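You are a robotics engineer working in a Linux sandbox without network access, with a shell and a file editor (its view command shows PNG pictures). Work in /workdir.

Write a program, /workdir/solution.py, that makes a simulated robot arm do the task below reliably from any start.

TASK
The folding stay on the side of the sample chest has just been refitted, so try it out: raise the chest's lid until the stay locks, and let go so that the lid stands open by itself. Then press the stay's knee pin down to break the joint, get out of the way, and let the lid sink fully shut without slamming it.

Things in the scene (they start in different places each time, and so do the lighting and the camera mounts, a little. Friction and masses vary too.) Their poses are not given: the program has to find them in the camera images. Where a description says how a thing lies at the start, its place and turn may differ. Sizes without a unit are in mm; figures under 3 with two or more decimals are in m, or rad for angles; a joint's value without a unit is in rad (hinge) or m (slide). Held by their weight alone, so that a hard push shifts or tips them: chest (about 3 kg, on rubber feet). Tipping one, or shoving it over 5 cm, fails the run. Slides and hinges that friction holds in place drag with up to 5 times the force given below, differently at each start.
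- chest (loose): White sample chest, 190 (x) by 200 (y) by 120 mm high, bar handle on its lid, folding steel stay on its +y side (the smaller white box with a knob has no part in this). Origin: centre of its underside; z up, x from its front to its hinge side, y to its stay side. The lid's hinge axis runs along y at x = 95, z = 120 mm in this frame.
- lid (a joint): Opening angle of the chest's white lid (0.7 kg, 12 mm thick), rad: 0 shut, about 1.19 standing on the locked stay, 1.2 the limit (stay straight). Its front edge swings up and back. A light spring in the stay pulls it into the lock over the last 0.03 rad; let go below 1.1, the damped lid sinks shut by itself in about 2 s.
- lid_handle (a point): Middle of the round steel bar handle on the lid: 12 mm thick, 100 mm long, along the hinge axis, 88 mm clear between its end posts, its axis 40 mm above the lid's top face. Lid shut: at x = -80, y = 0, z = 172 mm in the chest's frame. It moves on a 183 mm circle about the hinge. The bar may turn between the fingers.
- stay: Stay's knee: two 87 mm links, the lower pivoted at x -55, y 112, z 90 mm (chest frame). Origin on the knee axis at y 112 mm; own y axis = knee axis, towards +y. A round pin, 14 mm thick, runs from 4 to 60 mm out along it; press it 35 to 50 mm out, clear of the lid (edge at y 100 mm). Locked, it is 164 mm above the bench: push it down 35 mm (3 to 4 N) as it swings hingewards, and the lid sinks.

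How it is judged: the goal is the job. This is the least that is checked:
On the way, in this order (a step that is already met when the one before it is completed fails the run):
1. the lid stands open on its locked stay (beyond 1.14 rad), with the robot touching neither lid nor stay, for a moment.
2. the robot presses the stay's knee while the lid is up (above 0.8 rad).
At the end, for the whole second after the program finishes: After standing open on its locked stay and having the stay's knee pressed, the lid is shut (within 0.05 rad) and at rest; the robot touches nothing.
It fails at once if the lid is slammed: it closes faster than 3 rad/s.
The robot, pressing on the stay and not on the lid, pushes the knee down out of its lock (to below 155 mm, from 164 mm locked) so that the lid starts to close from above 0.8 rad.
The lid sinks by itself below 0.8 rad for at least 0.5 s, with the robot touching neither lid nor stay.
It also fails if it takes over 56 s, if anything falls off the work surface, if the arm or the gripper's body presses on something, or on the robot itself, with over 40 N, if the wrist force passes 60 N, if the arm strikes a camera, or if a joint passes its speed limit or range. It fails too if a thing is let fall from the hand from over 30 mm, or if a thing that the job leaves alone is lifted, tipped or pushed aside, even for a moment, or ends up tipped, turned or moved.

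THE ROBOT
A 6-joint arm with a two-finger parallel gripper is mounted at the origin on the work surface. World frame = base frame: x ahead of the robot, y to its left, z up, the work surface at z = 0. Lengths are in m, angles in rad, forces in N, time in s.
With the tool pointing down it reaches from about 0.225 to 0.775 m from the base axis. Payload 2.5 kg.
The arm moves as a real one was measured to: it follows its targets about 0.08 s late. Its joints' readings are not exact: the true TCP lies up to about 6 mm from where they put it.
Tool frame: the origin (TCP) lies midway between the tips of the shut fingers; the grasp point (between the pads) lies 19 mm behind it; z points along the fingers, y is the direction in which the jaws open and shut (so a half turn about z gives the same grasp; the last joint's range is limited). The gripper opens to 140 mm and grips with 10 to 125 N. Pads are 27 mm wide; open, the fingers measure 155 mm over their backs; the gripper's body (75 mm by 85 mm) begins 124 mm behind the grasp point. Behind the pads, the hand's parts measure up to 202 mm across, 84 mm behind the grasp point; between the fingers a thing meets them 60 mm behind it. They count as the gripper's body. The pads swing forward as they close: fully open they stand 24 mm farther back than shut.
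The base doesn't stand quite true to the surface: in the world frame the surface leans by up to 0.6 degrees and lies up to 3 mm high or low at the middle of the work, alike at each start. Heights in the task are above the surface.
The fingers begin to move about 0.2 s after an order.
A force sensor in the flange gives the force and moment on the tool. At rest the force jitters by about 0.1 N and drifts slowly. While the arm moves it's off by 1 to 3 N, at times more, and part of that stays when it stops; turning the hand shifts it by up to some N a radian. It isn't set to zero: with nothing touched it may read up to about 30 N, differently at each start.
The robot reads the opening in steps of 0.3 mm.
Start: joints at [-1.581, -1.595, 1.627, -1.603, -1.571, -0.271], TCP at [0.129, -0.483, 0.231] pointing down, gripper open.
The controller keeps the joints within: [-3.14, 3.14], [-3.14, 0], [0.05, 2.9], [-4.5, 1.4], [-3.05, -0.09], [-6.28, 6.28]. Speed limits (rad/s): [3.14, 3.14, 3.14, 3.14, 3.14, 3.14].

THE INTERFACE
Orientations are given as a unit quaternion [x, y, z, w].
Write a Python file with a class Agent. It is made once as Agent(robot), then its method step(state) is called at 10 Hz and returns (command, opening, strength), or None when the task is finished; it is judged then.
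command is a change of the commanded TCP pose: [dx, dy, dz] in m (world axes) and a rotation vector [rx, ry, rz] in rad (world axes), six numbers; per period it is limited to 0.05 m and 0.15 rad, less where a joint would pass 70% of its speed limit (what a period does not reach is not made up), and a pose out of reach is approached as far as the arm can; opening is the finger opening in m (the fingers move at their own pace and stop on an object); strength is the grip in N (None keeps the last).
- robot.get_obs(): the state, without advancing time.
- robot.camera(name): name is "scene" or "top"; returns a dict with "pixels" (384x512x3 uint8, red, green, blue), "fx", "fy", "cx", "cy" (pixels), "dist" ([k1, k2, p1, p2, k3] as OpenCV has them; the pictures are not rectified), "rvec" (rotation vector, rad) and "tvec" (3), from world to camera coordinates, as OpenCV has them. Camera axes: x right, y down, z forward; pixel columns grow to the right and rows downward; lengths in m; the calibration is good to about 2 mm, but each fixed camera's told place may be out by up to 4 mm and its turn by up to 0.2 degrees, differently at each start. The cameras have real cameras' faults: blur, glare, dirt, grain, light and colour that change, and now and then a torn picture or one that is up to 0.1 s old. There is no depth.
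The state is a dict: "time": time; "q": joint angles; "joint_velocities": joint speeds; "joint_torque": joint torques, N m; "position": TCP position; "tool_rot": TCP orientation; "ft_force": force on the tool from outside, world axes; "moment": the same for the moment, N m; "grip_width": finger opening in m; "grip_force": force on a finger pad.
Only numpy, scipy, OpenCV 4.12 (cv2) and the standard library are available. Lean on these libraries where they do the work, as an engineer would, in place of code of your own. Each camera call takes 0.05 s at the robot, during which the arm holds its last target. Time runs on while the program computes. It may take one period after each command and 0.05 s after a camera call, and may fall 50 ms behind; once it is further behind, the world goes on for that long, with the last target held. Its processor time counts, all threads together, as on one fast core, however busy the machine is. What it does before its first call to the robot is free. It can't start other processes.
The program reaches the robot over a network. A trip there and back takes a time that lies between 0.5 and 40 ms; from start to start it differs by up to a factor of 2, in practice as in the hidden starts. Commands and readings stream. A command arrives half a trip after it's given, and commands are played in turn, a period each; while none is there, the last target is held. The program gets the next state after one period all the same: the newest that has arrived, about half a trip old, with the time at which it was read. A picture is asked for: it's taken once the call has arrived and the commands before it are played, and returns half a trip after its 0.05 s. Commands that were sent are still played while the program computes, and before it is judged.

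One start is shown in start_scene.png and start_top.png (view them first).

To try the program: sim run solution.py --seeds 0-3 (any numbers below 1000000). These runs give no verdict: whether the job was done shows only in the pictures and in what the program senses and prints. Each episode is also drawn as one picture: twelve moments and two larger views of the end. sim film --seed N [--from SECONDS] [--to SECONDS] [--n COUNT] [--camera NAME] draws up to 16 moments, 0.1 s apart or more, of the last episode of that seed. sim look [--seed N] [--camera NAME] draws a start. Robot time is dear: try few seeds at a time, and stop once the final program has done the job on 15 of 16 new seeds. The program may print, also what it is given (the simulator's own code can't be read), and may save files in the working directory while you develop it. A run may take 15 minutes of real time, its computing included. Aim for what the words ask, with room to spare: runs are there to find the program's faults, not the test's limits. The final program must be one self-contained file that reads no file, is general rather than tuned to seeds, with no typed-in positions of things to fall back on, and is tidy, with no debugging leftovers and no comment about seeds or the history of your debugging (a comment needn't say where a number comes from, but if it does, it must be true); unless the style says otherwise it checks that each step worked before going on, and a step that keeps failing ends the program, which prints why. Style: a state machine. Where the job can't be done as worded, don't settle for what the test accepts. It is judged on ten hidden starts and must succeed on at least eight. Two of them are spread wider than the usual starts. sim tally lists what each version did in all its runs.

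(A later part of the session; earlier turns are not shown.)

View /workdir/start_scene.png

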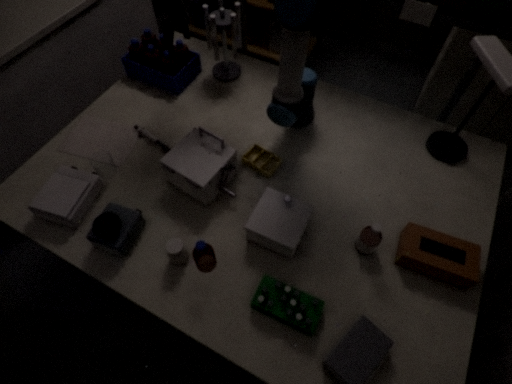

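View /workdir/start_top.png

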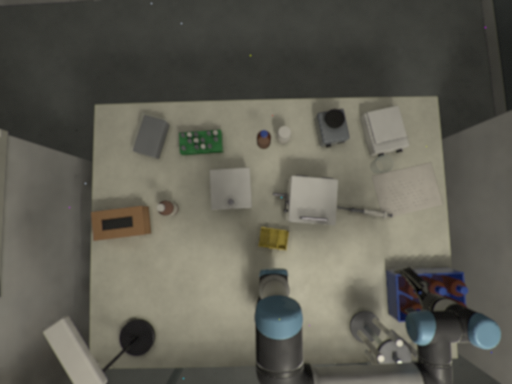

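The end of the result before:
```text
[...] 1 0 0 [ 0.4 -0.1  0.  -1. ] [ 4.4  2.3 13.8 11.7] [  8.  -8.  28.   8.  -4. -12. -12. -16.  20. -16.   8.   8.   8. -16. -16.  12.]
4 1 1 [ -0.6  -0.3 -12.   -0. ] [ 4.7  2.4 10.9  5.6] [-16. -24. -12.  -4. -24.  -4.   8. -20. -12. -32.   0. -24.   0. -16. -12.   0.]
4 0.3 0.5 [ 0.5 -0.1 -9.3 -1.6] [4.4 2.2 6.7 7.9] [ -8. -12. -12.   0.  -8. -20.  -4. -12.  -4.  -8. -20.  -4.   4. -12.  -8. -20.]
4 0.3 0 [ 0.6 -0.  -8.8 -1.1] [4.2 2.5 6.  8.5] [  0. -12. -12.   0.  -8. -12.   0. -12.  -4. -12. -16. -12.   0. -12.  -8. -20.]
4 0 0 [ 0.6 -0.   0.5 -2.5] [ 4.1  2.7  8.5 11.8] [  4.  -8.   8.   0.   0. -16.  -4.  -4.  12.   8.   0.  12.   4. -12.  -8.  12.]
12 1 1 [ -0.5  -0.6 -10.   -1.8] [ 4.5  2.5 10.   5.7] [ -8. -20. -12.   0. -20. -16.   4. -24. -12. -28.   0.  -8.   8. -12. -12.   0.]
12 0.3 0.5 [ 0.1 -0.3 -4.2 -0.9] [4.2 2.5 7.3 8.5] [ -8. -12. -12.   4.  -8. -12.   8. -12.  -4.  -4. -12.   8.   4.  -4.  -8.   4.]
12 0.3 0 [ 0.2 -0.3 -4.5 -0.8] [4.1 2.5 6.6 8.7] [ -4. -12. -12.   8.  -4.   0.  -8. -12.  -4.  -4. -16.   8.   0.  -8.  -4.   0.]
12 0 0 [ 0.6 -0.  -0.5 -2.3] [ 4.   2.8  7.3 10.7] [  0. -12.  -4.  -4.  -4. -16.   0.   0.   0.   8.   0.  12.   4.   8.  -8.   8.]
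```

```bash
cd /workdir; cat > solution.py <<'E'
"""Try out the sample chest's folding stay: raise the lid until it locks, break the knee, let the lid sink.

The chest is found by matching a wire model to both cameras' pictures. The motions are planned in
the chest's frame and corrected by force. Agent is a state machine: each state is a generator that
yields one command per period and returns the next state.
"""
import cv2
import numpy as np
from scipy.interpolate import BPoly
from scipy.spatial.transform import Rotation, Slerp

X, Y, Z = np.eye(3)
PERIOD = 0.1
TIME_LIMIT = 56.0
MAX_TRIES = 3

# The chest, in its own frame (m, rad).
HALF_X, HALF_Y, BODY_TOP = 0.095, 0.100, 0.120
LID_FRONT, LID_BACK, LID_TOP = -0.102, 0.094, 0.132
HINGE = np.array([0.095, 0.0, 0.120])
HINGE_BARREL = np.array([[0.101, 0.030, 0.124], [0.101, 0.080, 0.124]])
HANDLE = np.array([-0.080, 0.0, 0.172])
HANDLE_HALF, BAR_THICKNESS = 0.050, 0.012
HANDLE_RADIUS = np.linalg.norm(HANDLE - HINGE)
LID_LOCKED, LID_LIMIT = 1.19, 1.20
STAY_PIVOT = np.array([-0.055, 0.112, 0.090])
LINK, PIN_RADIUS = 0.087, 0.007
KNEE_LOCKED_Z = 0.164
FOLDED_PIN = np.array([[0.019, 0.130, 0.045], [0.019, 0.170, 0.045]])

# How the hand works on it.
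GRASP_DEPTH = 0.025                      # from the fingertips to the bar's axis
APPROACH_OPENING, RELEASE_OPENING = 0.060, 0.034
GRIP = 15.0
PRESS_OUT = 0.036                        # TCP along the pin; the outer fingertip touches about 7 mm further out
PRESS_DEPTH = 0.038
LEAN_OUT, LEAN_FRONT = 0.35, 0.35        # the pressing hand leans away from the lid and pushes hingewards
PARK = np.array([-0.060, 0.200, 0.340])  # clear of the lid's sweep and of the cameras' view of it


def swing(points, lid):
    """Where points of the shut lid lie when it is open by the angle lid."""
    return HINGE + Rotation.from_rotvec(lid * Y).apply(np.asarray(points) - HINGE)


def knee(height):
    """The stay's knee when it is at the given height."""
    rise = height - STAY_PIVOT[2]
    return STAY_PIVOT + np.sqrt(LINK ** 2 - rise ** 2) * X + rise * Z


def unit(vector):
    return vector / np.linalg.norm(vector)


def excess(force, allowed):
    """The part of a force that lies beyond plus or minus allowed."""
    return force - np.clip(force, -allowed, allowed)


# ---------------------------------------------------------------- vision

BODY_EDGE, LID_EDGE, ROD = range(3)


class WireModel:
    """The chest's outline and steel rods as short straight pieces, for an eye point in its frame."""

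    SAMPLES = 10

    def __init__(self, eye, lid=0.0, lid_only=False):
        self.ends, self.kind, self.weight = [], [], []
        self.add_lid(eye, lid)
        if not lid_only:
            self.add_body(eye)
        ends = np.array(self.ends)
        along = (np.arange(self.SAMPLES)[:, None] + 0.5) / self.SAMPLES
        self.points = (ends[:, :1] + along * (ends[:, 1:] - ends[:, :1])).reshape(-1, 3)
        self.kind, self.weight = np.array(self.kind), np.array(self.weight)

    def add(self, ends, pieces, kind, weight):
        cuts = np.linspace(*ends, pieces + 1)
        self.ends += zip(cuts, cuts[1:])
        self.kind += [kind] * pieces
        self.weight += [weight] * pieces

    def add_lid(self, eye, lid):
        top = swing([[LID_FRONT, -HALF_Y, LID_TOP], [LID_BACK, -HALF_Y, LID_TOP],
                     [LID_BACK, HALF_Y, LID_TOP], [LID_FRONT, HALF_Y, LID_TOP]], lid)
        for i in range(4):
            self.add((top[i - 1], top[i]), 3, LID_EDGE, 1.0)
        bar = [HANDLE - HANDLE_HALF * Y, HANDLE + HANDLE_HALF * Y]
        self.add(swing(bar, lid), 2, ROD, 1.5)
        if np.linalg.norm(eye[:2]) > 0.4 * eye[2]:  # from overhead the bar hides its posts
            for end in bar:
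                self.add(swing([end - 0.008 * Z, end - 0.038 * Z], lid), 1, ROD, 1.0)

    def add_body(self, eye):
        corners = np.array([[-1, -1, 0], [1, -1, 0], [1, 1, 0], [-1, 1, 0]]) * [HALF_X, HALF_Y, 0]
        seen = [(eye - corner) @ normal > 0.05 for corner, normal in zip(corners, (-Y, X, Y, -X))]
        for i, corner in enumerate(corners):
            if seen[i]:
                self.add((corner, corners[(i + 1) % 4]), 3, BODY_EDGE, 0.2)
            if seen[i] or seen[i - 1]:
                self.add((corner, corner + BODY_TOP * Z), 1, BODY_EDGE, 0.5)
        for side in (-1, 1):
            self.add(HINGE_BARREL * [1, side, 1], 1, ROD, 0.7)
        self.add(FOLDED_PIN, 1, ROD, 1.5)


class View:
    """A burst of pictures from one camera, merged, undistorted and differentiated."""

    def __init__(self, shots):
        shot = shots[0]
        K = np.array([[shot["fx"], 0, shot["cx"]], [0, shot["fy"], shot["cy"]], [0, 0, 1]])
        R = cv2.Rodrigues(np.asarray(shot["rvec"], float))[0]
        self.projection = K @ np.column_stack([R, shot["tvec"]])
        self.eye = -R.T @ shot["tvec"]

        # A trimmed mean takes out grain and torn pictures.
        stack = np.sort([cv2.cvtColor(s["pixels"].astype(np.float32), cv2.COLOR_RGB2GRAY) for s in shots], axis=0)
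        grey = cv2.undistort(stack[1:-1].mean(axis=0), K, np.asarray(shot["dist"], float))
        self.image = cv2.GaussianBlur(grey, (0, 0), 0.6)

        # Derivatives are relative to the local brightness; crest is the narrow part of the slope.
        level = (cv2.GaussianBlur(grey, (0, 0), 5) + 0.1 * grey.mean() + 1.0)[..., None]
        slope = cv2.merge([cv2.Sobel(self.image, -1, dx, 1 - dx, scale=1 / 8) for dx in (1, 0)]) / level
        crest = 2 * (slope - cv2.GaussianBlur(slope, (0, 0), 2.0))
        soft = cv2.GaussianBlur(self.image, (0, 0), 0.7)
        self.slopes = np.dstack([slope, crest])
        self.bends = cv2.merge([cv2.Sobel(soft, -1, dx, 2 - dx, scale=1 / 4) for dx in (2, 1, 0)]) / level
        rows, cols = grey.shape
        self.grain = 0.006 + 0.7 * np.median(np.abs(crest[rows // 4:-rows // 4, cols // 4:-cols // 4]))

    def saturate(self, response, headroom=1.0):
        response = np.maximum(response, 0)
        return response / (response + headroom * self.grain)

    def model(self, pose, **options):
        return WireModel(Rotation.from_rotvec(-pose[2] * Z).apply(self.eye - [*pose[:2], 0]), **options)

    def project(self, model, poses):
        """Pixels of the model's points at each pose (x, y, yaw): poses x points x 2."""
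        frames = np.zeros((len(poses), 4, 4))
        frames[:, :3, :3] = Rotation.from_rotvec(poses[:, 2:] * Z).as_matrix()
        frames[:, :2, 3], frames[:, 3, 3] = poses[:, :2], 1
        points = np.column_stack([model.points, np.ones(len(model.points))])
        uvw = (points @ (self.projection @ frames).transpose(0, 2, 1)).astype(np.float32)
        return uvw[..., :2] / uvw[..., 2:]

    def match(self, model, poses, fine=False):
        """How well the picture bears the model out at each pose, from 0 to 1.

        A fine match relies on the lid's strong edges, since glints shift the look of the rods.
        """
        pixels = self.project(model, np.atleast_2d(poses))
        shape = (len(pixels), len(model.kind), model.SAMPLES, -1)
        run = pixels.reshape(shape)[:, :, -1] - pixels.reshape(shape)[:, :, 0]
        length = np.linalg.norm(run, axis=-1) + 1e-6
        nx, ny = -run[..., 1] / length, run[..., 0] / length
        g, h = (cv2.remap(field, pixels, None, cv2.INTER_LINEAR).reshape(shape).mean(axis=2)
                for field in (self.slopes, self.bends))
        slope = g[..., 0] * nx + g[..., 1] * ny
        bend = h[..., 0] * nx * nx + 2 * h[..., 1] * nx * ny + h[..., 2] * ny * ny
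        edge = np.minimum(np.abs(slope), np.sign(slope) * (g[..., 2] * nx + g[..., 3] * ny))
        ridge = 0.5 * (np.abs(bend) - 0.7 * np.abs(slope))
        support = self.saturate(np.where(model.kind == ROD, ridge, edge), 8.0 if fine else 1.0)
        support[(model.kind == ROD) & (bend < 0)] *= 0.7        # rods mostly look dark
        support[(model.kind == LID_EDGE) & (slope > 0)] *= 0.5  # the lid mostly looks bright
        weight = model.weight * (np.array([0.5, 1.0, 0.3])[model.kind] if fine else 1.0)
        return support @ weight / weight.sum()


def square_response(view, to_world, size, half):
    """For each cell of a grid at the lid's height: how much it looks like the middle of a plain bright square."""
    flat = cv2.warpPerspective(view.image, view.projection @ to_world, (size, size),
                               flags=cv2.INTER_LINEAR | cv2.WARP_INVERSE_MAP, borderMode=cv2.BORDER_REPLICATE)
    flat = np.log(flat + 0.1 * view.image.mean() + 1.0)

    def two_sides(image):
        slope = cv2.blur(cv2.Sobel(image, -1, 1, 0, scale=1 / 8), (1, 15))
        edge = view.saturate(2 * np.sign(slope) * (slope - cv2.blur(slope, (7, 1))))
        total = -2 * cv2.blur(edge, (25, 17))
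        for sign in (1, -1):
            side = cv2.blur(np.where(sign * slope > 0, edge, edge / 2), (1, 33))
            total += np.roll(cv2.dilate(side, np.ones((1, 3))), sign * half, axis=1)
        return total

    return two_sides(flat) + two_sides(flat.T.copy()).T


def lid_candidates(views, count=8):
    """Poses within the arm's reach at which the pictures show a lid-sized square."""
    cell, size, middle = 0.004, 320, np.array([0.5, 0.0])
    found = []
    for yaw in np.radians(np.arange(-45, 45, 4.5)):
        axes = cell * Rotation.from_rotvec(yaw * Z).as_matrix()[:2, :2]
        to_world = np.zeros((4, 3))
        to_world[:2, :2] = axes
        to_world[:, 2] = [*(middle - axes @ [size / 2, size / 2]), LID_TOP, 1]
        total = sum(square_response(view, to_world, size, round(HALF_Y / cell)) for view in views)
        rows, cols = np.nonzero((total == cv2.dilate(total, np.ones((5, 5)))) & (total > 0.4 * total.max()))
        places = (to_world[:2] @ [cols, rows, np.ones(len(rows))]).T
        found += [(score, *place, yaw) for score, place in zip(total[rows, cols], places)
                  if place[0] > 0.2 and 0.3 < np.hypot(*place) < 0.85]
    picked = []
    for _, x, y, yaw in sorted(found, reverse=True):
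        if len(picked) < count and all(np.hypot(x - p[0], y - p[1]) > 0.02 for p in picked):
            picked.append(np.array([x, y, yaw]))
    return picked


def refine(views, poses, step, steps, turn, turns, fine=False):
    """Grid search round each view's pose. The views share the yaw; their places may differ a little."""
    shifts, yaws = np.arange(-steps, steps + 1) * step, np.arange(-turns, turns + 1) * turn
    grid = np.stack(np.meshgrid(shifts, shifts, yaws, indexing="ij"), -1).reshape(-1, len(yaws), 3)
    trials = [pose + grid for pose in poses]
    a, b = (view.match(view.model(pose), trial.reshape(-1, 3), fine).reshape(-1, len(yaws))
            for view, pose, trial in zip(views, poses, trials))
    apart = np.linalg.norm(trials[0][:, None, 0, :2] - trials[1][None, :, 0, :2], axis=-1)
    score = (a[:, None] + b[None]) / 2 - 0.015 * (apart[..., None] / 0.010) ** 2
    i, j, k = np.unravel_index(score.argmax(), score.shape)
    return score[i, j, k], np.array([trials[0][i, k], trials[1][j, k]])


def find_chest(views):
    """The match score and, for each view, the pose (x, y, yaw) of the shut chest."""
    def merit(fit):  # a near tie goes to the fit whose handle faces the robot
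        score, poses = fit
        return score + 0.04 * np.cos(poses[0, 2])

    starts = [pose + [0, 0, quarter * np.pi / 2] for pose in lid_candidates(views) for quarter in range(-1, 3)]
    if not starts:
        return 0.0, None
    rough = sorted((refine(views, [pose, pose], 0.004, 4, 0.03, 2) for pose in starts), key=merit, reverse=True)
    score, poses = max((refine(views, poses, 0.002, 6, 0.012, 3) for _, poses in rough[:4]), key=merit)
    return score, refine(views, poses, 0.0008, 5, 0.004, 8, fine=True)[1]


def lid_angle(views, poses):
    """The lid angle that fits the pictures best, allowing for the chest having crept a little."""
    angles = np.arange(0.0, LID_LIMIT + 0.01, 0.02)
    shifts = np.array([[dx, dy, 0] for dx in (-0.002, 0, 0.002) for dy in (-0.002, 0, 0.002)])
    scores = [sum(view.match(view.model(pose, lid=angle, lid_only=True), pose + shifts).max()
                  for view, pose in zip(views, poses)) for angle in angles]
    return angles[np.argmax(scores)]


# ---------------------------------------------------------------- state machine

class GiveUp(Exception):
    """A step keeps failing."""


class Agent:
    """look -> approach -> grasp -> lift -> release -> check_open -> aim -> press -> clear -> check_shut."""

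    def __init__(self, robot):
        cv2.setNumThreads(1)
        self.robot = robot
        self.obs = None
        self.position = self.rotation = None  # the commanded TCP pose
        self.opening = APPROACH_OPENING
        self.force_zero = np.zeros(3)
        self.sightings = None                 # the chest's pose as each camera sees it
        self.origin = self.axes = None        # the chest's frame as the arm meets it
        self.failures = {}
        self.machine = self.run()

    def step(self, state):
        self.obs = state
        return next(self.machine, None)

    def run(self):
        self.read_pose()
        state = self.look
        try:
            while state is not None:
                print(f"{self.obs['time']:5.1f} s  {state.__name__}")
                state = yield from state()
            print("done: the lid stood on its stay and has sunk shut")
        except GiveUp as reason:
            print(f"giving up: {reason}")

    def retry(self, state, reason, seconds_needed):
        """Go back to a state, unless this failure keeps coming or the rest would not fit in the time."""
        print(f"         {reason}")
        self.failures[reason] = self.failures.get(reason, 0) + 1
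        if self.failures[reason] >= MAX_TRIES:
            raise GiveUp(f"{reason}, {MAX_TRIES} times")
        if self.obs["time"] + seconds_needed > TIME_LIMIT:
            raise GiveUp(f"{reason}, and there is no time for another try")
        return state

    # ---- states

    def look(self):
        score, self.sightings = find_chest(self.take_views(8))
        yield from self.wait(PERIOD)
        if score < 0.52:
            return self.retry(self.look, "the chest is not to be seen", 35)
        x, y, yaw = self.sightings.mean(axis=0)
        print(f"         chest at ({x:.3f}, {y:.3f}), turned {yaw:.3f} rad, match {score:.2f}")
        self.origin, self.axes = np.array([x, y, 0.0]), Rotation.from_rotvec(yaw * Z)
        return self.approach

    def approach(self):
        """Swing over the clutter to just above the handle, jaws across the bar."""
        self.opening = APPROACH_OPENING
        above = self.world(HANDLE + 0.030 * Z)
        high = [np.array([*p[:2], 0.38]) for p in (self.position, above)]
        between = (high[0] + high[1]) / 2
        between[:2] = unit(between[:2]) * np.linalg.norm(np.array(high)[:, :2], axis=1).mean()
        yield from self.travel([high[0], between, high[1], above], self.hand_rotation(-Z, X), 0.30)
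        if not (yield from self.arrive()):
            return self.retry(self.approach, "the arm does not reach the handle", 28)
        return self.grasp

    def grasp(self):
        """Straddle the bar and close on it, giving way sideways so that the hand centres itself."""
        yield from self.tare()
        above = self.position
        if not (yield from self.travel([self.world(HANDLE - GRASP_DEPTH * Z)], speed=0.05, guard=8.0)):
            yield from self.travel([above + 0.010 * Z], speed=0.05)
            yield from self.travel([self.world(PARK)])
            return self.retry(self.look, "the fingers struck something beside the handle", 34)
        yield from self.tare()
        calm = 0
        for _ in range(40):
            self.opening = max(self.opening - (0.012 if self.opening > 0.036 else 0.003), 0.0)
            push = self.force()[0]
            yield self.shift(np.clip(0.0002 * excess(push, 0.5), -0.0015, 0.0015) * X)
            calm = calm + 1 if self.opening == 0 and abs(push) < 1.5 else 0
            if calm >= 3:
                break
        if calm < 3 or not self.holds_bar():
            self.opening = APPROACH_OPENING
            yield from self.wait(0.6)
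            yield from self.travel([above, self.world(PARK)])
            return self.retry(self.look, "the handle is not in the hand", 34)
        offset = (self.local(self.position) - HANDLE)[0]
        print(f"         bar gripped {1000 * offset:+.1f} mm from where it was seen")
        self.origin = self.origin + self.axes.apply(offset * X)
        return self.lift

    def lift(self):
        """Carry the bar round the hinge, the hand upright, and creep on until the stay's stop is felt."""
        lid, rate, drag, stopped = 0.0, 0.0, [], False
        while lid < LID_LIMIT + 0.03 and not stopped:
            rate = min(rate + 0.06, 0.36, max(0.04, 2.0 * (LID_LIMIT - 0.03 - lid)))
            here, lid = swing(HANDLE, lid), lid + rate * PERIOD
            radial = unit(here - HINGE)
            force = self.force()
            resistance = force @ np.cross(radial, Y)
            give = excess(force @ radial, 2.5) * radial + excess(force[1], 2.5) * Y
            yield self.shift(swing(HANDLE, lid) - here + np.clip(0.0001 * give, -0.001, 0.001))
            if lid < LID_LIMIT - 0.03:
                drag.append(resistance)
            else:
                stopped = resistance > np.median(drag[-5:]) + 2.5
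            if not self.holds_bar() or np.linalg.norm(force) > 30:
                break
        print(f"         lid raised to {lid:.3f} rad" + (", stop felt" if stopped else ""))
        return self.release

    def release(self):
        """Let go of the bar, rise off it and stand aside."""
        self.opening = RELEASE_OPENING
        yield from self.wait(0.6)
        yield from self.travel([self.position + 0.060 * Z], speed=0.10)
        self.opening = 0.0
        over = self.world([*PARK[:2], self.position[2]])
        yield from self.travel([over, self.world(PARK)], self.press_rotation())
        return self.check_open

    def check_open(self):
        yield from self.wait(0.2)
        lid = self.see_lid()
        if lid > 1.12:
            return self.aim
        yield from self.wait(2.0)
        return self.retry(self.look, "the lid does not stand on its stay", 30)

    def aim(self):
        """Bring the shut fingertips up to the knee pin, outside the lid's edge."""
        start = self.world(self.press_point(KNEE_LOCKED_Z)) - self.press_rotation().apply(0.018 * Z)
        yield from self.travel([start + self.axes.apply([-0.02, 0.02, 0.06]), start], self.press_rotation(), 0.15)
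        if not (yield from self.arrive()):
            return self.retry(self.aim, "the arm does not reach the stay", 10)
        return self.press

    def press(self):
        """Feel for the pin, then follow its arc down, giving way along the lower link."""
        yield from self.tare()
        forward = self.axes.inv().apply(self.rotation.apply(Z))
        for _ in range(20):
            yield self.shift(0.0015 * forward)
            if -self.force() @ forward > 1.5:
                break
        print(f"         pin met {1000 * (self.local(self.obs['position']) - self.press_point(KNEE_LOCKED_Z)) @ forward:+.1f} mm past")
        heights = np.linspace(KNEE_LOCKED_Z, KNEE_LOCKED_Z - PRESS_DEPTH, 20)
        for upper, lower in zip(heights, heights[1:]):
            force = self.force()
            if np.linalg.norm(force) > 20:
                break
            link = unit(knee(upper) - STAY_PIVOT)
            give = np.clip(0.0001 * excess(force @ link, 4.0), -0.001, 0.001)
            yield self.shift(knee(lower) - knee(upper) + give * link)
        return self.clear

    def clear(self):
        """Back off along the fingers, out of the way of the stay and the lid."""
        yield from self.travel([self.position - self.rotation.apply(0.080 * Z), self.world(PARK)], speed=0.20)
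        return self.check_shut

    def check_shut(self):
        for _ in range(4):
            yield from self.wait(1.0)
            lid = self.see_lid()
            if lid > 1.12:
                return self.retry(self.aim, "the stay is still locked", 11)
            if lid < 0.05:
                yield from self.wait(1.0)
                return None
            if self.obs["time"] > TIME_LIMIT - 4:
                break
        raise GiveUp(f"the lid hangs at {lid:.2f} rad")

    # ---- sensing

    def take_views(self, count):
        bursts = [[self.robot.camera(name) for _ in range(count)] for name in ("scene", "top")]
        return [View(shots) for shots in bursts]

    def see_lid(self):
        lid = lid_angle(self.take_views(5), self.sightings)
        print(f"         lid seen at {lid:.2f} rad")
        return lid

    def read_pose(self):
        self.position = np.array(self.obs["position"])
        self.rotation = Rotation.from_quat(self.obs["tool_rot"])

    def tare(self):
        yield from self.wait(0.2)
        readings = []
        for _ in range(3):
            yield from self.wait(PERIOD)
            readings.append(self.obs["ft_force"])
        self.force_zero = np.mean(readings, axis=0)

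    def force(self):
        """The force on the hand since the last tare, in the chest's axes."""
        return self.axes.inv().apply(self.obs["ft_force"] - self.force_zero)

    def holds_bar(self):
        return abs(self.obs["grip_width"] - BAR_THICKNESS) < 0.005

    # ---- geometry

    def world(self, point):
        return self.origin + self.axes.apply(point)

    def local(self, point):
        return self.axes.inv().apply(point - self.origin)

    def hand_rotation(self, fingers, jaws):
        """The nearer of the two hand orientations with these directions (chest axes) of fingers and jaws."""
        choices = [self.axes * Rotation.align_vectors([fingers, sign * jaws], [Z, Y], weights=[np.inf, 1])[0]
                   for sign in (1, -1)]
        return min(choices, key=lambda choice: (choice * self.rotation.inv()).magnitude())

    def press_rotation(self):
        """Jaws along the pin, so that the pads' whole width lies across it."""
        return self.hand_rotation(unit(np.array([np.tan(LEAN_FRONT), -np.tan(LEAN_OUT), -1.0])), Y)

    @staticmethod
    def press_point(height):
        """The TCP's place when the fingertips rest on the pin at the given knee height."""
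        return knee(height) + PRESS_OUT * Y + (PIN_RADIUS + 0.003) * unit(Z - np.tan(LEAN_FRONT) * X)

    # ---- motion

    def command(self, position, rotation):
        change = np.concatenate([position - self.position, (rotation * self.rotation.inv()).as_rotvec()])
        self.position, self.rotation = position, rotation
        return change, self.opening, GRIP

    def shift(self, step):
        """One period's move, given in the chest's axes."""
        return self.command(self.position + self.axes.apply(step), self.rotation)

    def wait(self, seconds):
        for _ in range(round(seconds / PERIOD)):
            yield self.command(self.position, self.rotation)

    def travel(self, points, rotation=None, speed=0.20, guard=None):
        """Ease along the Bezier curve with these control points; False if a force over guard stopped it."""
        curve = BPoly(np.array([self.position, *points])[:, None], [0, 1])
        turn = Slerp([0, 1], Rotation.concatenate([self.rotation, self.rotation if rotation is None else rotation]))
        length = np.linalg.norm(np.diff(curve(np.linspace(0, 1, 20)), axis=0), axis=1).sum()
        seconds = max(length / speed, (turn(1) * turn(0).inv()).magnitude() / 0.8, 0.4)
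        for phase in np.linspace(0, np.pi, int(np.ceil(seconds / PERIOD)) + 1)[1:]:
            if guard is not None and np.linalg.norm(self.force()) > guard:
                return False
            share = (1 - np.cos(phase)) / 2
            yield self.command(curve(share), turn(share))
        return True

    def arrive(self):
        """Let the arm catch up and make good what the controller left out; False if it stays off its target."""
        position, rotation = self.position, self.rotation
        for _ in range(3):
            yield from self.wait(0.3)
            off = np.linalg.norm(position - self.obs["position"])
            askew = (rotation * Rotation.from_quat(self.obs["tool_rot"]).inv()).magnitude()
            if off < 0.0015 and askew < 0.01:
                return True
            yield from self.wait(0.2)
            self.read_pose()
            yield from self.travel([position], rotation, 0.10)
        return False
E
cat > dev/logger.py <<'E'

import pickle as _p, os as _os
_Base=Agent
class Agent(_Base):
    def __init__(s,r):
        super().__init__(r); s.log=[]; s.pics=[]
        s.k=len([f for f in _os.listdir('/workdir/dev') if f.startswith('r_')])
        print('log',s.k)
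        class R:
            def camera(_,n):
                c=r.camera(n); s.pics.append((len(s.log),n,c)); return c
        s.robot=R()
    def step(s,st):
        c=super().step(st)
        g=s.machine.gi_yieldfrom
        s.log.append(dict(st=st,name=g.__name__ if g else 'end',cmd=s.position.copy(),op=s.opening,f=s.force() if s.axes is not None else np.zeros(3),
            loc=s.local(st['position']) if s.axes is not None else np.zeros(3),cl=s.local(s.position) if s.axes is not None else np.zeros(3)))
        if c is None: _p.dump(dict(log=s.log,pics=s.pics,sight=s.sightings),open(f'/workdir/dev/r_{s.k:03d}.pkl','wb'))
        return c
E
cat > dev/run.sh <<'E'
cd /workdir; cat solution.py dev/logger.py > dev/logged.py; sim run dev/logged.py --seeds $1
E
cat > dev/show.py <<'E'
import pickle,sys,numpy as np
np.set_printoptions(precision=1,suppress=True,linewidth=200,floatmode='fixed',sign=' ')
d=pickle.load(open(f'/workdir/dev/r_{int(sys.argv[1]):03d}.pkl','rb'))
for l in d['log']:
    if l['name'] in sys.argv[2:]:
        s=l['st']; print(f"{s['time']:.2f} {l['name']:7s}",l['loc']*1000,l['cl']*1000,'F',l['f'],f"op {l['op']*1000:.0f} w {s['grip_width']*1000:.1f} g {s['grip_force']:.1f}")
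E
bash dev/run.sh 0; python3 dev/show.py 0 grasp lift release press clear
```

```text
seed 0: ran (27.73 s, 1.78 s of it while the program computed)
  peaks (forces smoothed over 0.04 s; joint_speed as a share of its limit): {'wrist_N': 17.37, 'joint_speed': 0.45}
  printed:
    log 0
      0.0 s  look
             chest at (0.503, 0.164), turned 0.105 rad, match 0.74
      2.2 s  approach
      6.2 s  grasp
             the handle is not in the hand
     14.5 s  look
             chest at (0.500, 0.163), turned 0.097 rad, match 0.73
     16.7 s  approach
     18.1 s  grasp
             the handle is not in the hand
    giving up: the handle is not in the hand, and there is no time for another try
seed 0 drawn, picture: /workdir/pics/film_17_0.png
1 run
6.20 grasp   [-80.0   0.0 202.0] [-80.0  -0.0 202.0] F [ 11.2  16.2 -29.0] op 60 w 60.0 g 0.0
6.30 grasp   [-80.0   0.0 202.0] [-80.0  -0.0 202.0] F [ 11.0  16.1 -29.2] op 60 w 60.0 g 0.0
6.40 grasp   [-80.0  -0.0 202.0] [-80.0  -0.0 202.0] F [ 11.1  16.0 -29.2] op 60 w 60.0 g 0.0
6.50 grasp   [-80.0  -0.0 202.0] [-80.0  -0.0 202.0] F [ 11.3  16.3 -29.1] op 60 w 60.0 g 0.0
6.60 grasp   [-80.0  -0.0 202.0] [-80.0  -0.0 202.0] F [ 11.2  16.0 -29.1] op 60 w 60.0 g 0.0
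6.70 grasp   [-80.0  -0.0 202.0] [-80.0   0.0 201.1] F [-0.1  0.0 -0.0] op 60 w 60.0 g 0.0
6.80 grasp   [-80.0  -0.0 201.9] [-80.0   0.0 198.3] F [-0.4  0.0  0.2] op 60 w 60.0 g 0.0
6.90 grasp   [-80.0  -0.0 200.8] [-80.0  -0.0 193.9] F [-0.5 -0.2  2.0] op 60 w 60.0 g 0.0
7.00 grasp   [-80.0   0.0 198.1] [-80.0  -0.0 188.3] F [-0.5 -0.2  0.6] op 60 w 60.0 g 0.0
7.10 grasp   [-79.9  -0.0 193.8] [-80.0  -0.0 181.6] F [-0.1  0.3  1.7] op 60 w 60.0 g 0.0
7.20 grasp   [-79.9   0.0 188.2] [-80.0  -0.0 174.5] F [ 0.1  0.4  0.8] op 60 w 60.0 g 0.0
7.30 grasp   [-80.0   0.0 181.6] [-80.0  -0.0 167.4] F [-0.1 -1.3  0.4] op 60 w 60.0 g 0.0
7.40 grasp   [-80.0  -0.0 174.5] [-80.0   0.0 160.8] F [-0.0 -0.4  1.6] op 60 w 60.0 g 0.0
7.50 grasp   [-80.0  -0.0 167.5] [-80.0  -0.0 155.1] F [ 0.3  0.2  1.4] op 60 w 60.0 g 0.0
7.60 grasp   [-80.0  -0.0 160.9] [-80.0  -0.0 150.7] F [ 0.5 -0.2  0.1] op 60 w 60.0 g 0.0
7.70 grasp   [-80.0  -0.0 155.2] [-80.0  -0.0 147.9] F [ 0.1  0.1 -0.0] op 60 w 60.0 g 0.0
7.80 grasp   [-80.1   0.0 150.9] [-80.0  -0.0 147.0] F [ 0.3  0.2  0.6] op 60 w 60.0 g 0.0
7.90 grasp   [-80.1   0.0 148.2] [-80.0  -0.0 147.0] F [ 0.2  0.2  0.8] op 60 w 60.0 g 0.0
8.00 grasp   [-80.1  -0.0 147.1] [-80.0  -0.0 147.0] F [-0.2 -0.4  0.8] op 60 w 60.0 g 0.0
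8.10 grasp   [-80.0  -0.0 147.0] [-80.0  -0.0 147.0] F [ 0.5 -0.1  1.1] op 60 w 60.0 g 0.0
8.20 grasp   [-80.0   0.0 147.0] [-80.0  -0.0 147.0] F [ 0.3 -0.4  0.9] op 60 w 60.0 g 0.0
8.30 grasp   [-80.0  -0.0 147.0] [-80.0  -0.0 147.0] F [ 0.4 -0.3  0.8] op 60 w 60.0 g 0.0
8.40 grasp   [-80.0   0.0 147.0] [-80.0  -0.0 147.0] F [-0.1 -0.1  0.0] op 48 w 60.0 g 0.0
8.50 grasp   [-80.0  -0.0 147.0] [-80.0  -0.0 147.0] F [ 0.1  0.2  0.1] op 36 w 60.0 g 0.0
8.60 grasp   [-80.0  -0.0 147.0] [-80.0  -0.0 147.0] F [-0.1  0.1  0.3] op 24 w 60.0 g 0.0
8.70 grasp   [-80.0  -0.0 147.0] [-80.0  -0.0 147.0] F [ 0.0  0.1  0.1] op 21 w 48.4 g 0.0
8.80 grasp   [-80.0   0.0 147.0] [-80.0  -0.0 147.0] F [-0.0  0.0  0.2] op 18 w 36.4 g 0.0
8.90 grasp   [-80.0   0.0 147.0] [-80.0  -0.0 147.0] F [-0.3  0.2  0.0] op 15 w 24.5 g 0.0
9.00 grasp   [-79.6   0.0 147.1] [-79.2   0.0 147.0] F [ 4.6 -0.3 -2.6] op 12 w 21.1 g 2.5
9.10 grasp   [-79.2  -0.0 147.1] [-77.9   0.0 147.0] F [ 6.7 -0.1 -3.6] op 9 w 18.1 g 3.8
9.20 grasp   [-78.4  -0.1 147.1] [-77.0   0.0 147.0] F [ 5.4 -0.3 -2.1] op 6 w 15.0 g 2.9
9.30 grasp   [-77.2  -0.1 147.2] [-75.9  -0.0 147.0] F [ 5.7 -0.2 -2.2] op 3 w 12.2 g 3.0
9.40 grasp   [-76.8  -0.1 147.1] [-76.4   0.0 147.0] F [-3.2 -0.4  4.7] op 0 w 11.1 g 15.6
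9.50 grasp   [-76.6  -0.1 147.1] [-77.9   0.0 147.0] F [-9.2 -0.9  8.4] op 0 w 11.1 g 16.1
9.60 grasp   [-76.8  -0.1 147.1] [-78.3   0.0 147.0] F [-2.2 -1.1  3.5] op 0 w 11.1 g 15.6
9.70 grasp   [-77.2  -0.1 147.2] [-76.8  -0.0 147.0] F [ 8.4 -1.3 -5.1] op 0 w 11.1 g 15.2
9.80 grasp   [-77.1  -0.1 147.2] [-75.3  -0.0 147.0] F [ 7.7 -1.1 -4.3] op 0 w 11.1 g 15.3
9.90 grasp   [-76.7  -0.1 147.1] [-76.4  -0.0 147.0] F [-6.0 -1.1  6.5] op 0 w 11.1 g 16.1
10.00 grasp   [-76.5  -0.0 147.1] [-77.9  -0.0 147.0] F [-13.2  -2.0  12.0] op 0 w 11.1 g 16.8
10.10 grasp   [-76.8  -0.1 147.2] [-78.4  -0.0 147.0] F [-2.6 -1.3  3.9] op 0 w 11.1 g 16.0
10.20 grasp   [-77.2  -0.1 147.2] [-76.9  -0.0 147.0] F [ 8.8 -0.9 -5.0] op 0 w 11.1 g 15.5
10.30 grasp   [-77.1  -0.1 147.2] [-75.4  -0.0 147.0] F [ 8.8 -1.0 -4.4] op 0 w 11.1 g 15.6
10.40 grasp   [-76.7  -0.1 147.1] [-76.3  -0.0 147.0] F [-5.0 -0.6  6.0] op 0 w 11.1 g 16.4
10.50 grasp   [-76.5  -0.1 147.1] [-77.8  -0.0 147.0] F [-12.9  -0.6  11.9] op 0 w 11.1 g 17.1
10.60 grasp   [-76.8  -0.1 147.1] [-78.4  -0.0 147.0] F [-3.6 -0.8  4.7] op 0 w 11.1 g 16.3
10.70 grasp   [-77.1  -0.1 147.2] [-76.9  -0.0 147.0] F [ 8.4 -0.7 -4.1] op 0 w 11.1 g 15.7
10.80 grasp   [-77.2  -0.1 147.2] [-75.4  -0.0 147.0] F [ 8.6 -0.5 -4.8] op 0 w 11.1 g 15.8
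10.90 grasp   [-76.8  -0.1 147.1] [-76.2  -0.0 147.0] F [-4.5 -0.4  5.9] op 0 w 11.1 g 16.6
11.00 grasp   [-76.5  -0.1 147.1] [-77.7  -0.0 147.0] F [-12.7  -0.7  11.3] op 0 w 11.1 g 17.3
11.10 grasp   [-76.8  -0.1 147.2] [-78.6  -0.0 147.0] F [-4.8 -1.3  4.4] op 0 w 11.1 g 16.5
11.20 grasp   [-77.1  -0.1 147.2] [-77.2  -0.0 147.0] F [ 7.2 -0.5 -5.1] op 0 w 11.1 g 15.9
11.30 grasp   [-77.3  -0.1 147.2] [-75.7  -0.0 147.0] F [ 8.6 -0.5 -5.8] op 0 w 11.1 g 15.9
11.40 grasp   [-76.9  -0.1 147.2] [-76.3  -0.0 147.0] F [-3.6 -0.6  3.8] op 0 w 11.1 g 16.6
11.50 grasp   [-76.7  -0.1 147.1] [-77.8  -0.0 147.0] F [-12.3  -0.6   9.8] op 0 w 11.1 g 17.3
11.60 grasp   [-76.9  -0.1 147.2] [-78.8  -0.0 147.0] F [-5.1 -0.6  4.4] op 0 w 11.1 g 16.6
11.70 grasp   [-77.3  -0.1 147.2] [-77.3  -0.0 147.0] F [ 7.6 -0.6 -5.0] op 0 w 11.1 g 16.0
11.80 grasp   [-77.5  -0.1 147.2] [-75.8  -0.0 147.0] F [ 9.7 -0.2 -5.5] op 0 w 11.1 g 16.0
11.90 grasp   [-77.1  -0.1 147.1] [-76.3  -0.0 147.0] F [-2.7 -0.8  4.0] op 0 w 11.1 g 16.6
12.00 grasp   [-76.8  -0.0 147.1] [-77.8  -0.0 147.0] F [-12.2  -0.9  11.1] op 0 w 11.1 g 17.4
12.10 grasp   [-77.0  -0.0 147.1] [-78.9  -0.0 147.0] F [-6.3 -1.0  5.8] op 0 w 11.1 g 16.8
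12.20 grasp   [-77.4  -0.1 147.2] [-77.7  -0.0 147.0] F [ 6.6 -0.6 -3.6] op 0 w 11.1 g 16.1
12.30 grasp   [-77.7  -0.1 147.2] [-76.2  -0.0 147.0] F [ 9.5  0.3 -6.1] op 0 w 11.1 g 16.0
12.40 grasp   [-77.3  -0.1 147.2] [-76.2  -0.0 147.0] F [-2.2  0.1  3.0] op 60 w 11.1 g 16.6
12.50 grasp   [-77.0  -0.0 147.1] [-76.2  -0.0 147.0] F [-11.5  -0.4  11.0] op 60 w 11.1 g 17.4
12.60 grasp   [-77.0  -0.0 147.1] [-76.2  -0.0 147.0] F [-11.8  -0.7  10.6] op 60 w 11.1 g 17.3
12.70 grasp   [-76.3  -0.0 147.1] [-76.2  -0.0 147.0] F [ 0.1  0.1 -0.5] op 60 w 27.2 g 0.0
12.80 grasp   [-76.2  -0.0 147.0] [-76.2  -0.0 147.0] F [ 0.1  0.5 -0.2] op 60 w 52.3 g 0.0
12.90 grasp   [-76.2   0.0 147.0] [-76.2  -0.0 147.0] F [ 0.2  0.5 -0.2] op 60 w 60.0 g 0.0
13.00 grasp   [-76.2   0.0 147.0] [-76.3   0.0 148.2] F [ 0.2  0.3 -0.5] op 60 w 60.0 g 0.0
13.10 grasp   [-76.3   0.0 147.2] [-76.5   0.4 151.9] F [ 0.2  0.6 -0.9] op 60 w 60.0 g 0.0
13.20 grasp   [-76.4   0.1 148.5] [-76.7   1.8 158.3] F [-0.3 -0.1 -0.5] op 60 w 60.0 g 0.0
13.30 grasp   [-76.6   0.5 152.2] [-76.8   5.5 167.5] F [-0.1 -0.8 -1.8] op 60 w 60.0 g 0.0
13.40 grasp   [-76.8   2.1 158.6] [-76.6  12.5 179.7] F [-0.9  0.0 -1.3] op 60 w 60.0 g 0.0
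13.50 grasp   [-76.8   5.9 167.8] [-76.0  23.9 194.9] F [-0.6  0.1 -1.1] op 60 w 60.0 g 0.0
13.60 grasp   [-76.6  13.1 180.0] [-74.8  40.1 212.9] F [-0.5 -0.6 -2.1] op 60 w 60.0 g 0.0
13.70 grasp   [-75.8  24.5 195.2] [-73.1  61.0 233.1] F [-0.6 -1.4 -1.7] op 60 w 60.0 g 0.0
13.80 grasp   [-74.6  40.7 213.1] [-71.0  85.7 254.6] F [-1.2 -2.7  0.3] op 60 w 60.0 g 0.0
13.90 grasp   [-72.8  61.4 233.2] [-68.5 112.5 276.2] F [-2.2 -1.8 -0.7] op 60 w 60.0 g 0.0
14.00 grasp   [-70.5  85.8 254.6] [-66.0 139.3 296.6] F [-0.3  0.3  0.9] op 60 w 60.0 g 0.0
14.10 grasp   [-68.1 112.3 276.1] [-63.6 163.6 314.4] F [-0.7  0.6  1.8] op 60 w 60.0 g 0.0
14.20 grasp   [-65.6 138.8 296.4] [-61.7 183.1 328.2] F [-0.8  0.8 -0.4] op 60 w 60.0 g 0.0
14.30 grasp   [-63.3 162.8 314.0] [-60.4 195.7 337.0] F [-0.4  1.1  0.5] op 60 w 60.0 g 0.0
14.40 grasp   [-61.5 182.0 327.6] [-60.0 200.0 340.0] F [ 0.6 -1.0  0.2] op 60 w 60.0 g 0.0
18.11 grasp   [-80.0  -0.0 202.0] [-80.0   0.0 202.0] F [ 0.3  0.0  0.6] op 60 w 60.0 g 0.0
18.21 grasp   [-80.0   0.0 202.0] [-80.0   0.0 202.0] F [-0.0  0.1  0.4] op 60 w 60.0 g 0.0
18.31 grasp   [-80.0  -0.0 202.0] [-80.0   0.0 202.0] F [ 0.1 -0.3  0.8] op 60 w 60.0 g 0.0
18.41 grasp   [-80.0   0.0 202.0] [-80.0   0.0 202.0] F [ 0.3 -0.2  0.6] op 60 w 60.0 g 0.0
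18.51 grasp   [-80.0   0.0 202.0] [-80.0   0.0 202.0] F [ 0.1  0.0  0.7] op 60 w 60.0 g 0.0
18.61 grasp   [-80.0   0.0 202.0] [-80.0   0.0 201.1] F [-0.1 -0.2 -0.0] op 60 w 60.0 g 0.0
18.71 grasp   [-80.0  -0.0 201.9] [-80.0   0.0 198.3] F [-0.0  0.1  0.1] op 60 w 60.0 g 0.0
18.81 grasp   [-79.9   0.0 200.8] [-80.0  -0.0 193.9] F [ 0.2  0.8 -0.0] op 60 w 60.0 g 0.0
18.91 grasp   [-80.0   0.0 198.1] [-80.0   0.0 188.3] F [ 0.7 -0.6 -0.6] op 60 w 60.0 g 0.0
19.01 grasp   [-79.9  -0.0 193.8] [-80.0   0.0 181.6] F [-1.0 -0.3 -1.0] op 60 w 60.0 g 0.0
19.11 grasp   [-79.9   0.0 188.2] [-80.0   0.0 174.5] F [-0.5  0.4 -0.3] op 60 w 60.0 g 0.0
19.21 grasp   [-80.0  -0.0 181.6] [-80.0   0.0 167.4] F [-0.3  0.5 -0.1] op 60 w 60.0 g 0.0
19.31 grasp   [-80.0   0.0 174.5] [-80.0   0.0 160.8] F [-1.8  0.0 -1.2] op 60 w 60.0 g 0.0
19.41 grasp   [-80.0   0.0 167.5] [-80.0   0.0 155.1] F [-0.2  0.2 -1.3] op 60 w 60.0 g 0.0
19.51 grasp   [-80.0   0.0 160.9] [-80.0   0.0 150.7] F [-0.1 -0.1 -0.7] op 60 w 60.0 g 0.0
19.61 grasp   [-80.0  -0.0 155.2] [-80.0   0.0 147.9] F [ 0.2  1.1 -1.3] op 60 w 60.0 g 0.0
19.71 grasp   [-80.0  -0.0 150.9] [-80.0   0.0 147.0] F [-0.6 -0.1 -0.6] op 60 w 60.0 g 0.0
19.81 grasp   [-80.0  -0.0 148.2] [-80.0   0.0 147.0] F [-0.3 -0.1 -1.3] op 60 w 60.0 g 0.0
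19.91 grasp   [-80.1   0.0 147.1] [-80.0   0.0 147.0] F [-0.4  0.1 -0.9] op 60 w 60.0 g 0.0
20.01 grasp   [-80.0   0.0 147.0] [-80.0   0.0 147.0] F [-0.6  0.4 -0.7] op 60 w 60.0 g 0.0
20.11 grasp   [-80.0   0.0 147.0] [-80.0   0.0 147.0] F [-0.2  0.2 -0.5] op 60 w 60.0 g 0.0
20.21 grasp   [-80.0  -0.0 147.0] [-80.0   0.0 147.0] F [-0.4  0.5 -0.6] op 60 w 60.0 g 0.0
20.31 grasp   [-80.0   0.0 147.0] [-80.0   0.0 147.0] F [-0.2  0.2  0.0] op 48 w 60.0 g 0.0
20.41 grasp   [-80.0  -0.0 147.0] [-80.0   0.0 147.0] F [-0.2  0.2  0.1] op 36 w 60.0 g 0.0
20.51 grasp   [-80.0  -0.0 147.0] [-80.0   0.0 147.0] F [ 0.1  0.0 -0.1] op 24 w 60.0 g 0.0
20.61 grasp   [-80.0   0.0 147.0] [-80.0   0.0 147.0] F [ 0.1 -0.0  0.0] op 21 w 48.4 g 0.0
20.71 grasp   [-80.0   0.0 147.0] [-80.0   0.0 147.0] F [ 0.2  0.1 -0.2] op 18 w 36.4 g 0.0
20.81 grasp   [-80.0  -0.0 147.0] [-80.0   0.0 147.0] F [-0.1 -0.0 -0.2] op 15 w 24.5 g 0.0
20.91 grasp   [-79.3  -0.0 147.2] [-78.5   0.0 147.0] F [ 8.3  0.2 -5.6] op 12 w 21.1 g 4.4
21.01 grasp   [-79.1  -0.0 147.1] [-77.5   0.0 147.0] F [ 5.7  0.0 -2.1] op 9 w 18.1 g 3.2
21.11 grasp   [-77.9  -0.0 147.2] [-76.4   0.0 147.0] F [ 5.6 -0.3 -1.9] op 6 w 15.0 g 2.9
21.21 grasp   [-76.7  -0.0 147.2] [-75.3   0.0 147.0] F [ 6.2  0.0 -2.1] op 3 w 12.2 g 3.3
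21.31 grasp   [-76.2  -0.0 147.2] [-76.0   0.0 147.0] F [-3.9  0.0  4.9] op 0 w 11.1 g 15.4
21.41 grasp   [-76.1   0.0 147.1] [-77.5   0.0 147.0] F [-9.6 -0.1 10.2] op 0 w 11.4 g 16.0
21.51 grasp   [-76.3  -0.0 147.2] [-77.7   0.0 147.0] F [-1.8  0.1  3.2] op 0 w 11.1 g 15.3
21.61 grasp   [-76.6  -0.1 147.2] [-76.2   0.0 147.0] F [ 9.2 -0.2 -5.4] op 0 w 11.1 g 15.1
21.71 grasp   [-76.6  -0.1 147.2] [-74.8   0.0 147.0] F [ 7.9 -0.2 -4.5] op 0 w 11.1 g 15.2
21.81 grasp   [-76.1  -0.0 147.2] [-75.7   0.0 147.0] F [-5.0 -0.1  6.3] op 0 w 11.1 g 16.0
21.91 grasp   [-75.9  -0.0 147.1] [-77.2   0.0 147.0] F [-13.4  -1.0  12.9] op 0 w 11.1 g 16.9
22.01 grasp   [-76.2  -0.0 147.2] [-78.0   0.0 147.0] F [-4.5 -0.4  5.3] op 0 w 11.1 g 15.9
22.11 grasp   [-76.6  -0.1 147.2] [-76.5   0.0 147.0] F [ 7.6 -0.6 -3.9] op 0 w 11.1 g 15.5
22.21 grasp   [-76.7  -0.1 147.2] [-75.0   0.0 147.0] F [ 9.5 -0.4 -5.2] op 0 w 11.1 g 15.6
22.31 grasp   [-76.3  -0.0 147.2] [-75.6   0.0 147.0] F [-3.2 -0.4  4.8] op 0 w 11.1 g 16.1
22.41 grasp   [-76.0  -0.0 147.1] [-77.1   0.0 147.0] F [-12.1  -0.5  11.7] op 0 w 11.1 g 17.0
22.51 grasp   [-76.2  -0.0 147.2] [-78.1  -0.0 147.0] F [-5.5 -0.2  6.2] op 0 w 11.1 g 16.3
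22.61 grasp   [-76.6  -0.1 147.2] [-76.9  -0.0 147.0] F [ 6.4 -0.5 -3.3] op 0 w 11.1 g 15.7
22.71 grasp   [-76.8  -0.1 147.2] [-75.4   0.0 147.0] F [10.4 -0.4 -5.7] op 0 w 11.1 g 15.7
22.81 grasp   [-76.5  -0.0 147.2] [-75.5   0.0 147.0] F [-0.9 -0.1  2.9] op 0 w 11.1 g 16.1
22.91 grasp   [-76.2  -0.0 147.1] [-77.0   0.0 147.0] F [-11.1  -0.1  10.9] op 0 w 11.1 g 17.1
23.01 grasp   [-76.3  -0.0 147.2] [-78.4   0.0 147.0] F [-7.6 -0.3  7.9] op 0 w 11.1 g 16.6
23.11 grasp   [-76.7  -0.1 147.2] [-77.4   0.0 147.0] F [ 5.8 -0.8 -2.4] op 0 w 11.1 g 15.8
23.21 grasp   [-77.1  -0.1 147.2] [-75.9   0.0 147.0] F [ 9.9  0.2 -5.9] op 0 w 11.1 g 15.8
23.31 grasp   [-76.8  -0.0 147.2] [-75.9   0.0 147.0] F [ 0.3  0.2  1.6] op 0 w 11.1 g 16.1
23.41 grasp   [-76.5   0.0 147.2] [-77.4   0.0 147.0] F [-10.1  -0.4   9.6] op 0 w 11.1 g 17.0
23.51 grasp   [-76.6  -0.0 147.2] [-78.6   0.0 147.0] F [-6.7 -0.2  6.9] op 0 w 11.1 g 16.6
23.61 grasp   [-77.0  -0.1 147.2] [-77.4   0.0 147.0] F [ 6.3 -0.8 -3.5] op 0 w 11.1 g 15.9
23.71 grasp   [-77.3  -0.0 147.2] [-75.9   0.0 147.0] F [ 9.6 -0.7 -5.5] op 0 w 11.1 g 15.9
23.81 grasp   [-77.0   0.0 147.2] [-76.0   0.0 147.0] F [-0.6 -0.6  2.7] op 0 w 11.1 g 16.2
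23.91 grasp   [-76.7   0.0 147.1] [-77.5   0.0 147.0] F [-10.8  -1.1  10.3] op 0 w 11.1 g 17.1
24.01 grasp   [-76.8   0.0 147.2] [-78.9   0.0 147.0] F [-7.9 -0.9  7.4] op 0 w 11.1 g 16.8
24.11 grasp   [-77.2  -0.0 147.2] [-77.8   0.0 147.0] F [ 6.3 -0.4 -3.0] op 0 w 11.1 g 15.9
24.21 grasp   [-77.6  -0.0 147.2] [-76.3   0.0 147.0] F [10.7 -0.5 -5.8] op 0 w 11.1 g 15.9
24.31 grasp   [-77.3   0.0 147.2] [-76.3   0.0 147.0] F [ 0.2 -1.1  2.3] op 60 w 11.1 g 16.3
24.41 grasp   [-77.0   0.0 147.2] [-76.3   0.0 147.0] F [-10.3  -1.1  10.8] op 60 w 11.1 g 17.1
24.51 grasp   [-77.0   0.0 147.1] [-76.3   0.0 147.0] F [-10.9  -1.6  10.6] op 60 w 11.1 g 17.1
24.61 grasp   [-76.3   0.0 147.1] [-76.3   0.0 147.0] F [ 0.6 -0.1  0.1] op 60 w 27.2 g 0.0
24.71 grasp   [-76.3   0.0 147.0] [-76.3   0.0 147.0] F [-0.1 -0.2 -0.0] op 60 w 52.3 g 0.0
24.81 grasp   [-76.3  -0.0 147.0] [-76.3   0.0 147.0] F [-0.4  0.0  0.0] op 60 w 60.0 g 0.0
24.91 grasp   [-76.3  -0.0 147.0] [-76.4   0.0 148.2] F [-0.4 -0.0  0.1] op 60 w 60.0 g 0.0
25.01 grasp   [-76.4   0.0 147.1] [-76.6   0.4 151.9] F [-0.4 -0.4 -0.2] op 60 w 60.0 g 0.0
25.11 grasp   [-76.5   0.1 148.5] [-76.8   1.8 158.3] F [ 0.2 -0.2 -1.6] op 60 w 60.0 g 0.0
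25.21 grasp   [-76.7   0.5 152.2] [-76.9   5.5 167.5] F [-0.1 -0.8 -0.8] op 60 w 60.0 g 0.0
25.31 grasp   [-76.8   2.1 158.6] [-76.7  12.5 179.7] F [-0.0 -0.4 -0.7] op 60 w 60.0 g 0.0
25.41 grasp   [-76.9   5.9 167.8] [-76.0  23.9 194.9] F [-0.0  0.4 -1.5] op 60 w 60.0 g 0.0
25.51 grasp   [-76.6  13.1 180.0] [-74.9  40.1 212.9] F [ 0.2 -2.4 -1.5] op 60 w 60.0 g 0.0
25.61 grasp   [-75.8  24.5 195.2] [-73.2  61.0 233.1] F [ 0.4 -2.0 -2.0] op 60 w 60.0 g 0.0
25.71 grasp   [-74.6  40.6 213.1] [-71.0  85.7 254.6] F [-1.5 -0.4 -0.7] op 60 w 60.0 g 0.0
25.81 grasp   [-72.8  61.4 233.2] [-68.5 112.5 276.2] F [-1.0 -1.6 -0.8] op 60 w 60.0 g 0.0
25.91 grasp   [-70.6  85.8 254.6] [-66.0 139.3 296.6] F [ 0.5 -0.3  0.3] op 60 w 60.0 g 0.0
26.01 grasp   [-68.1 112.3 276.1] [-63.6 163.6 314.4] F [-1.5 -0.9  0.3] op 60 w 60.0 g 0.0
26.11 grasp   [-65.6 138.8 296.4] [-61.7 183.1 328.2] F [ 0.8 -1.5  0.7] op 60 w 60.0 g 0.0
26.21 grasp   [-63.3 162.8 314.0] [-60.4 195.7 337.0] F [-0.6 -0.6 -1.5] op 60 w 60.0 g 0.0
26.31 grasp   [-61.5 182.1 327.6] [-60.0 200.0 340.0] F [ 0.2  0.1 -0.0] op 60 w 60.0 g 0.0
```

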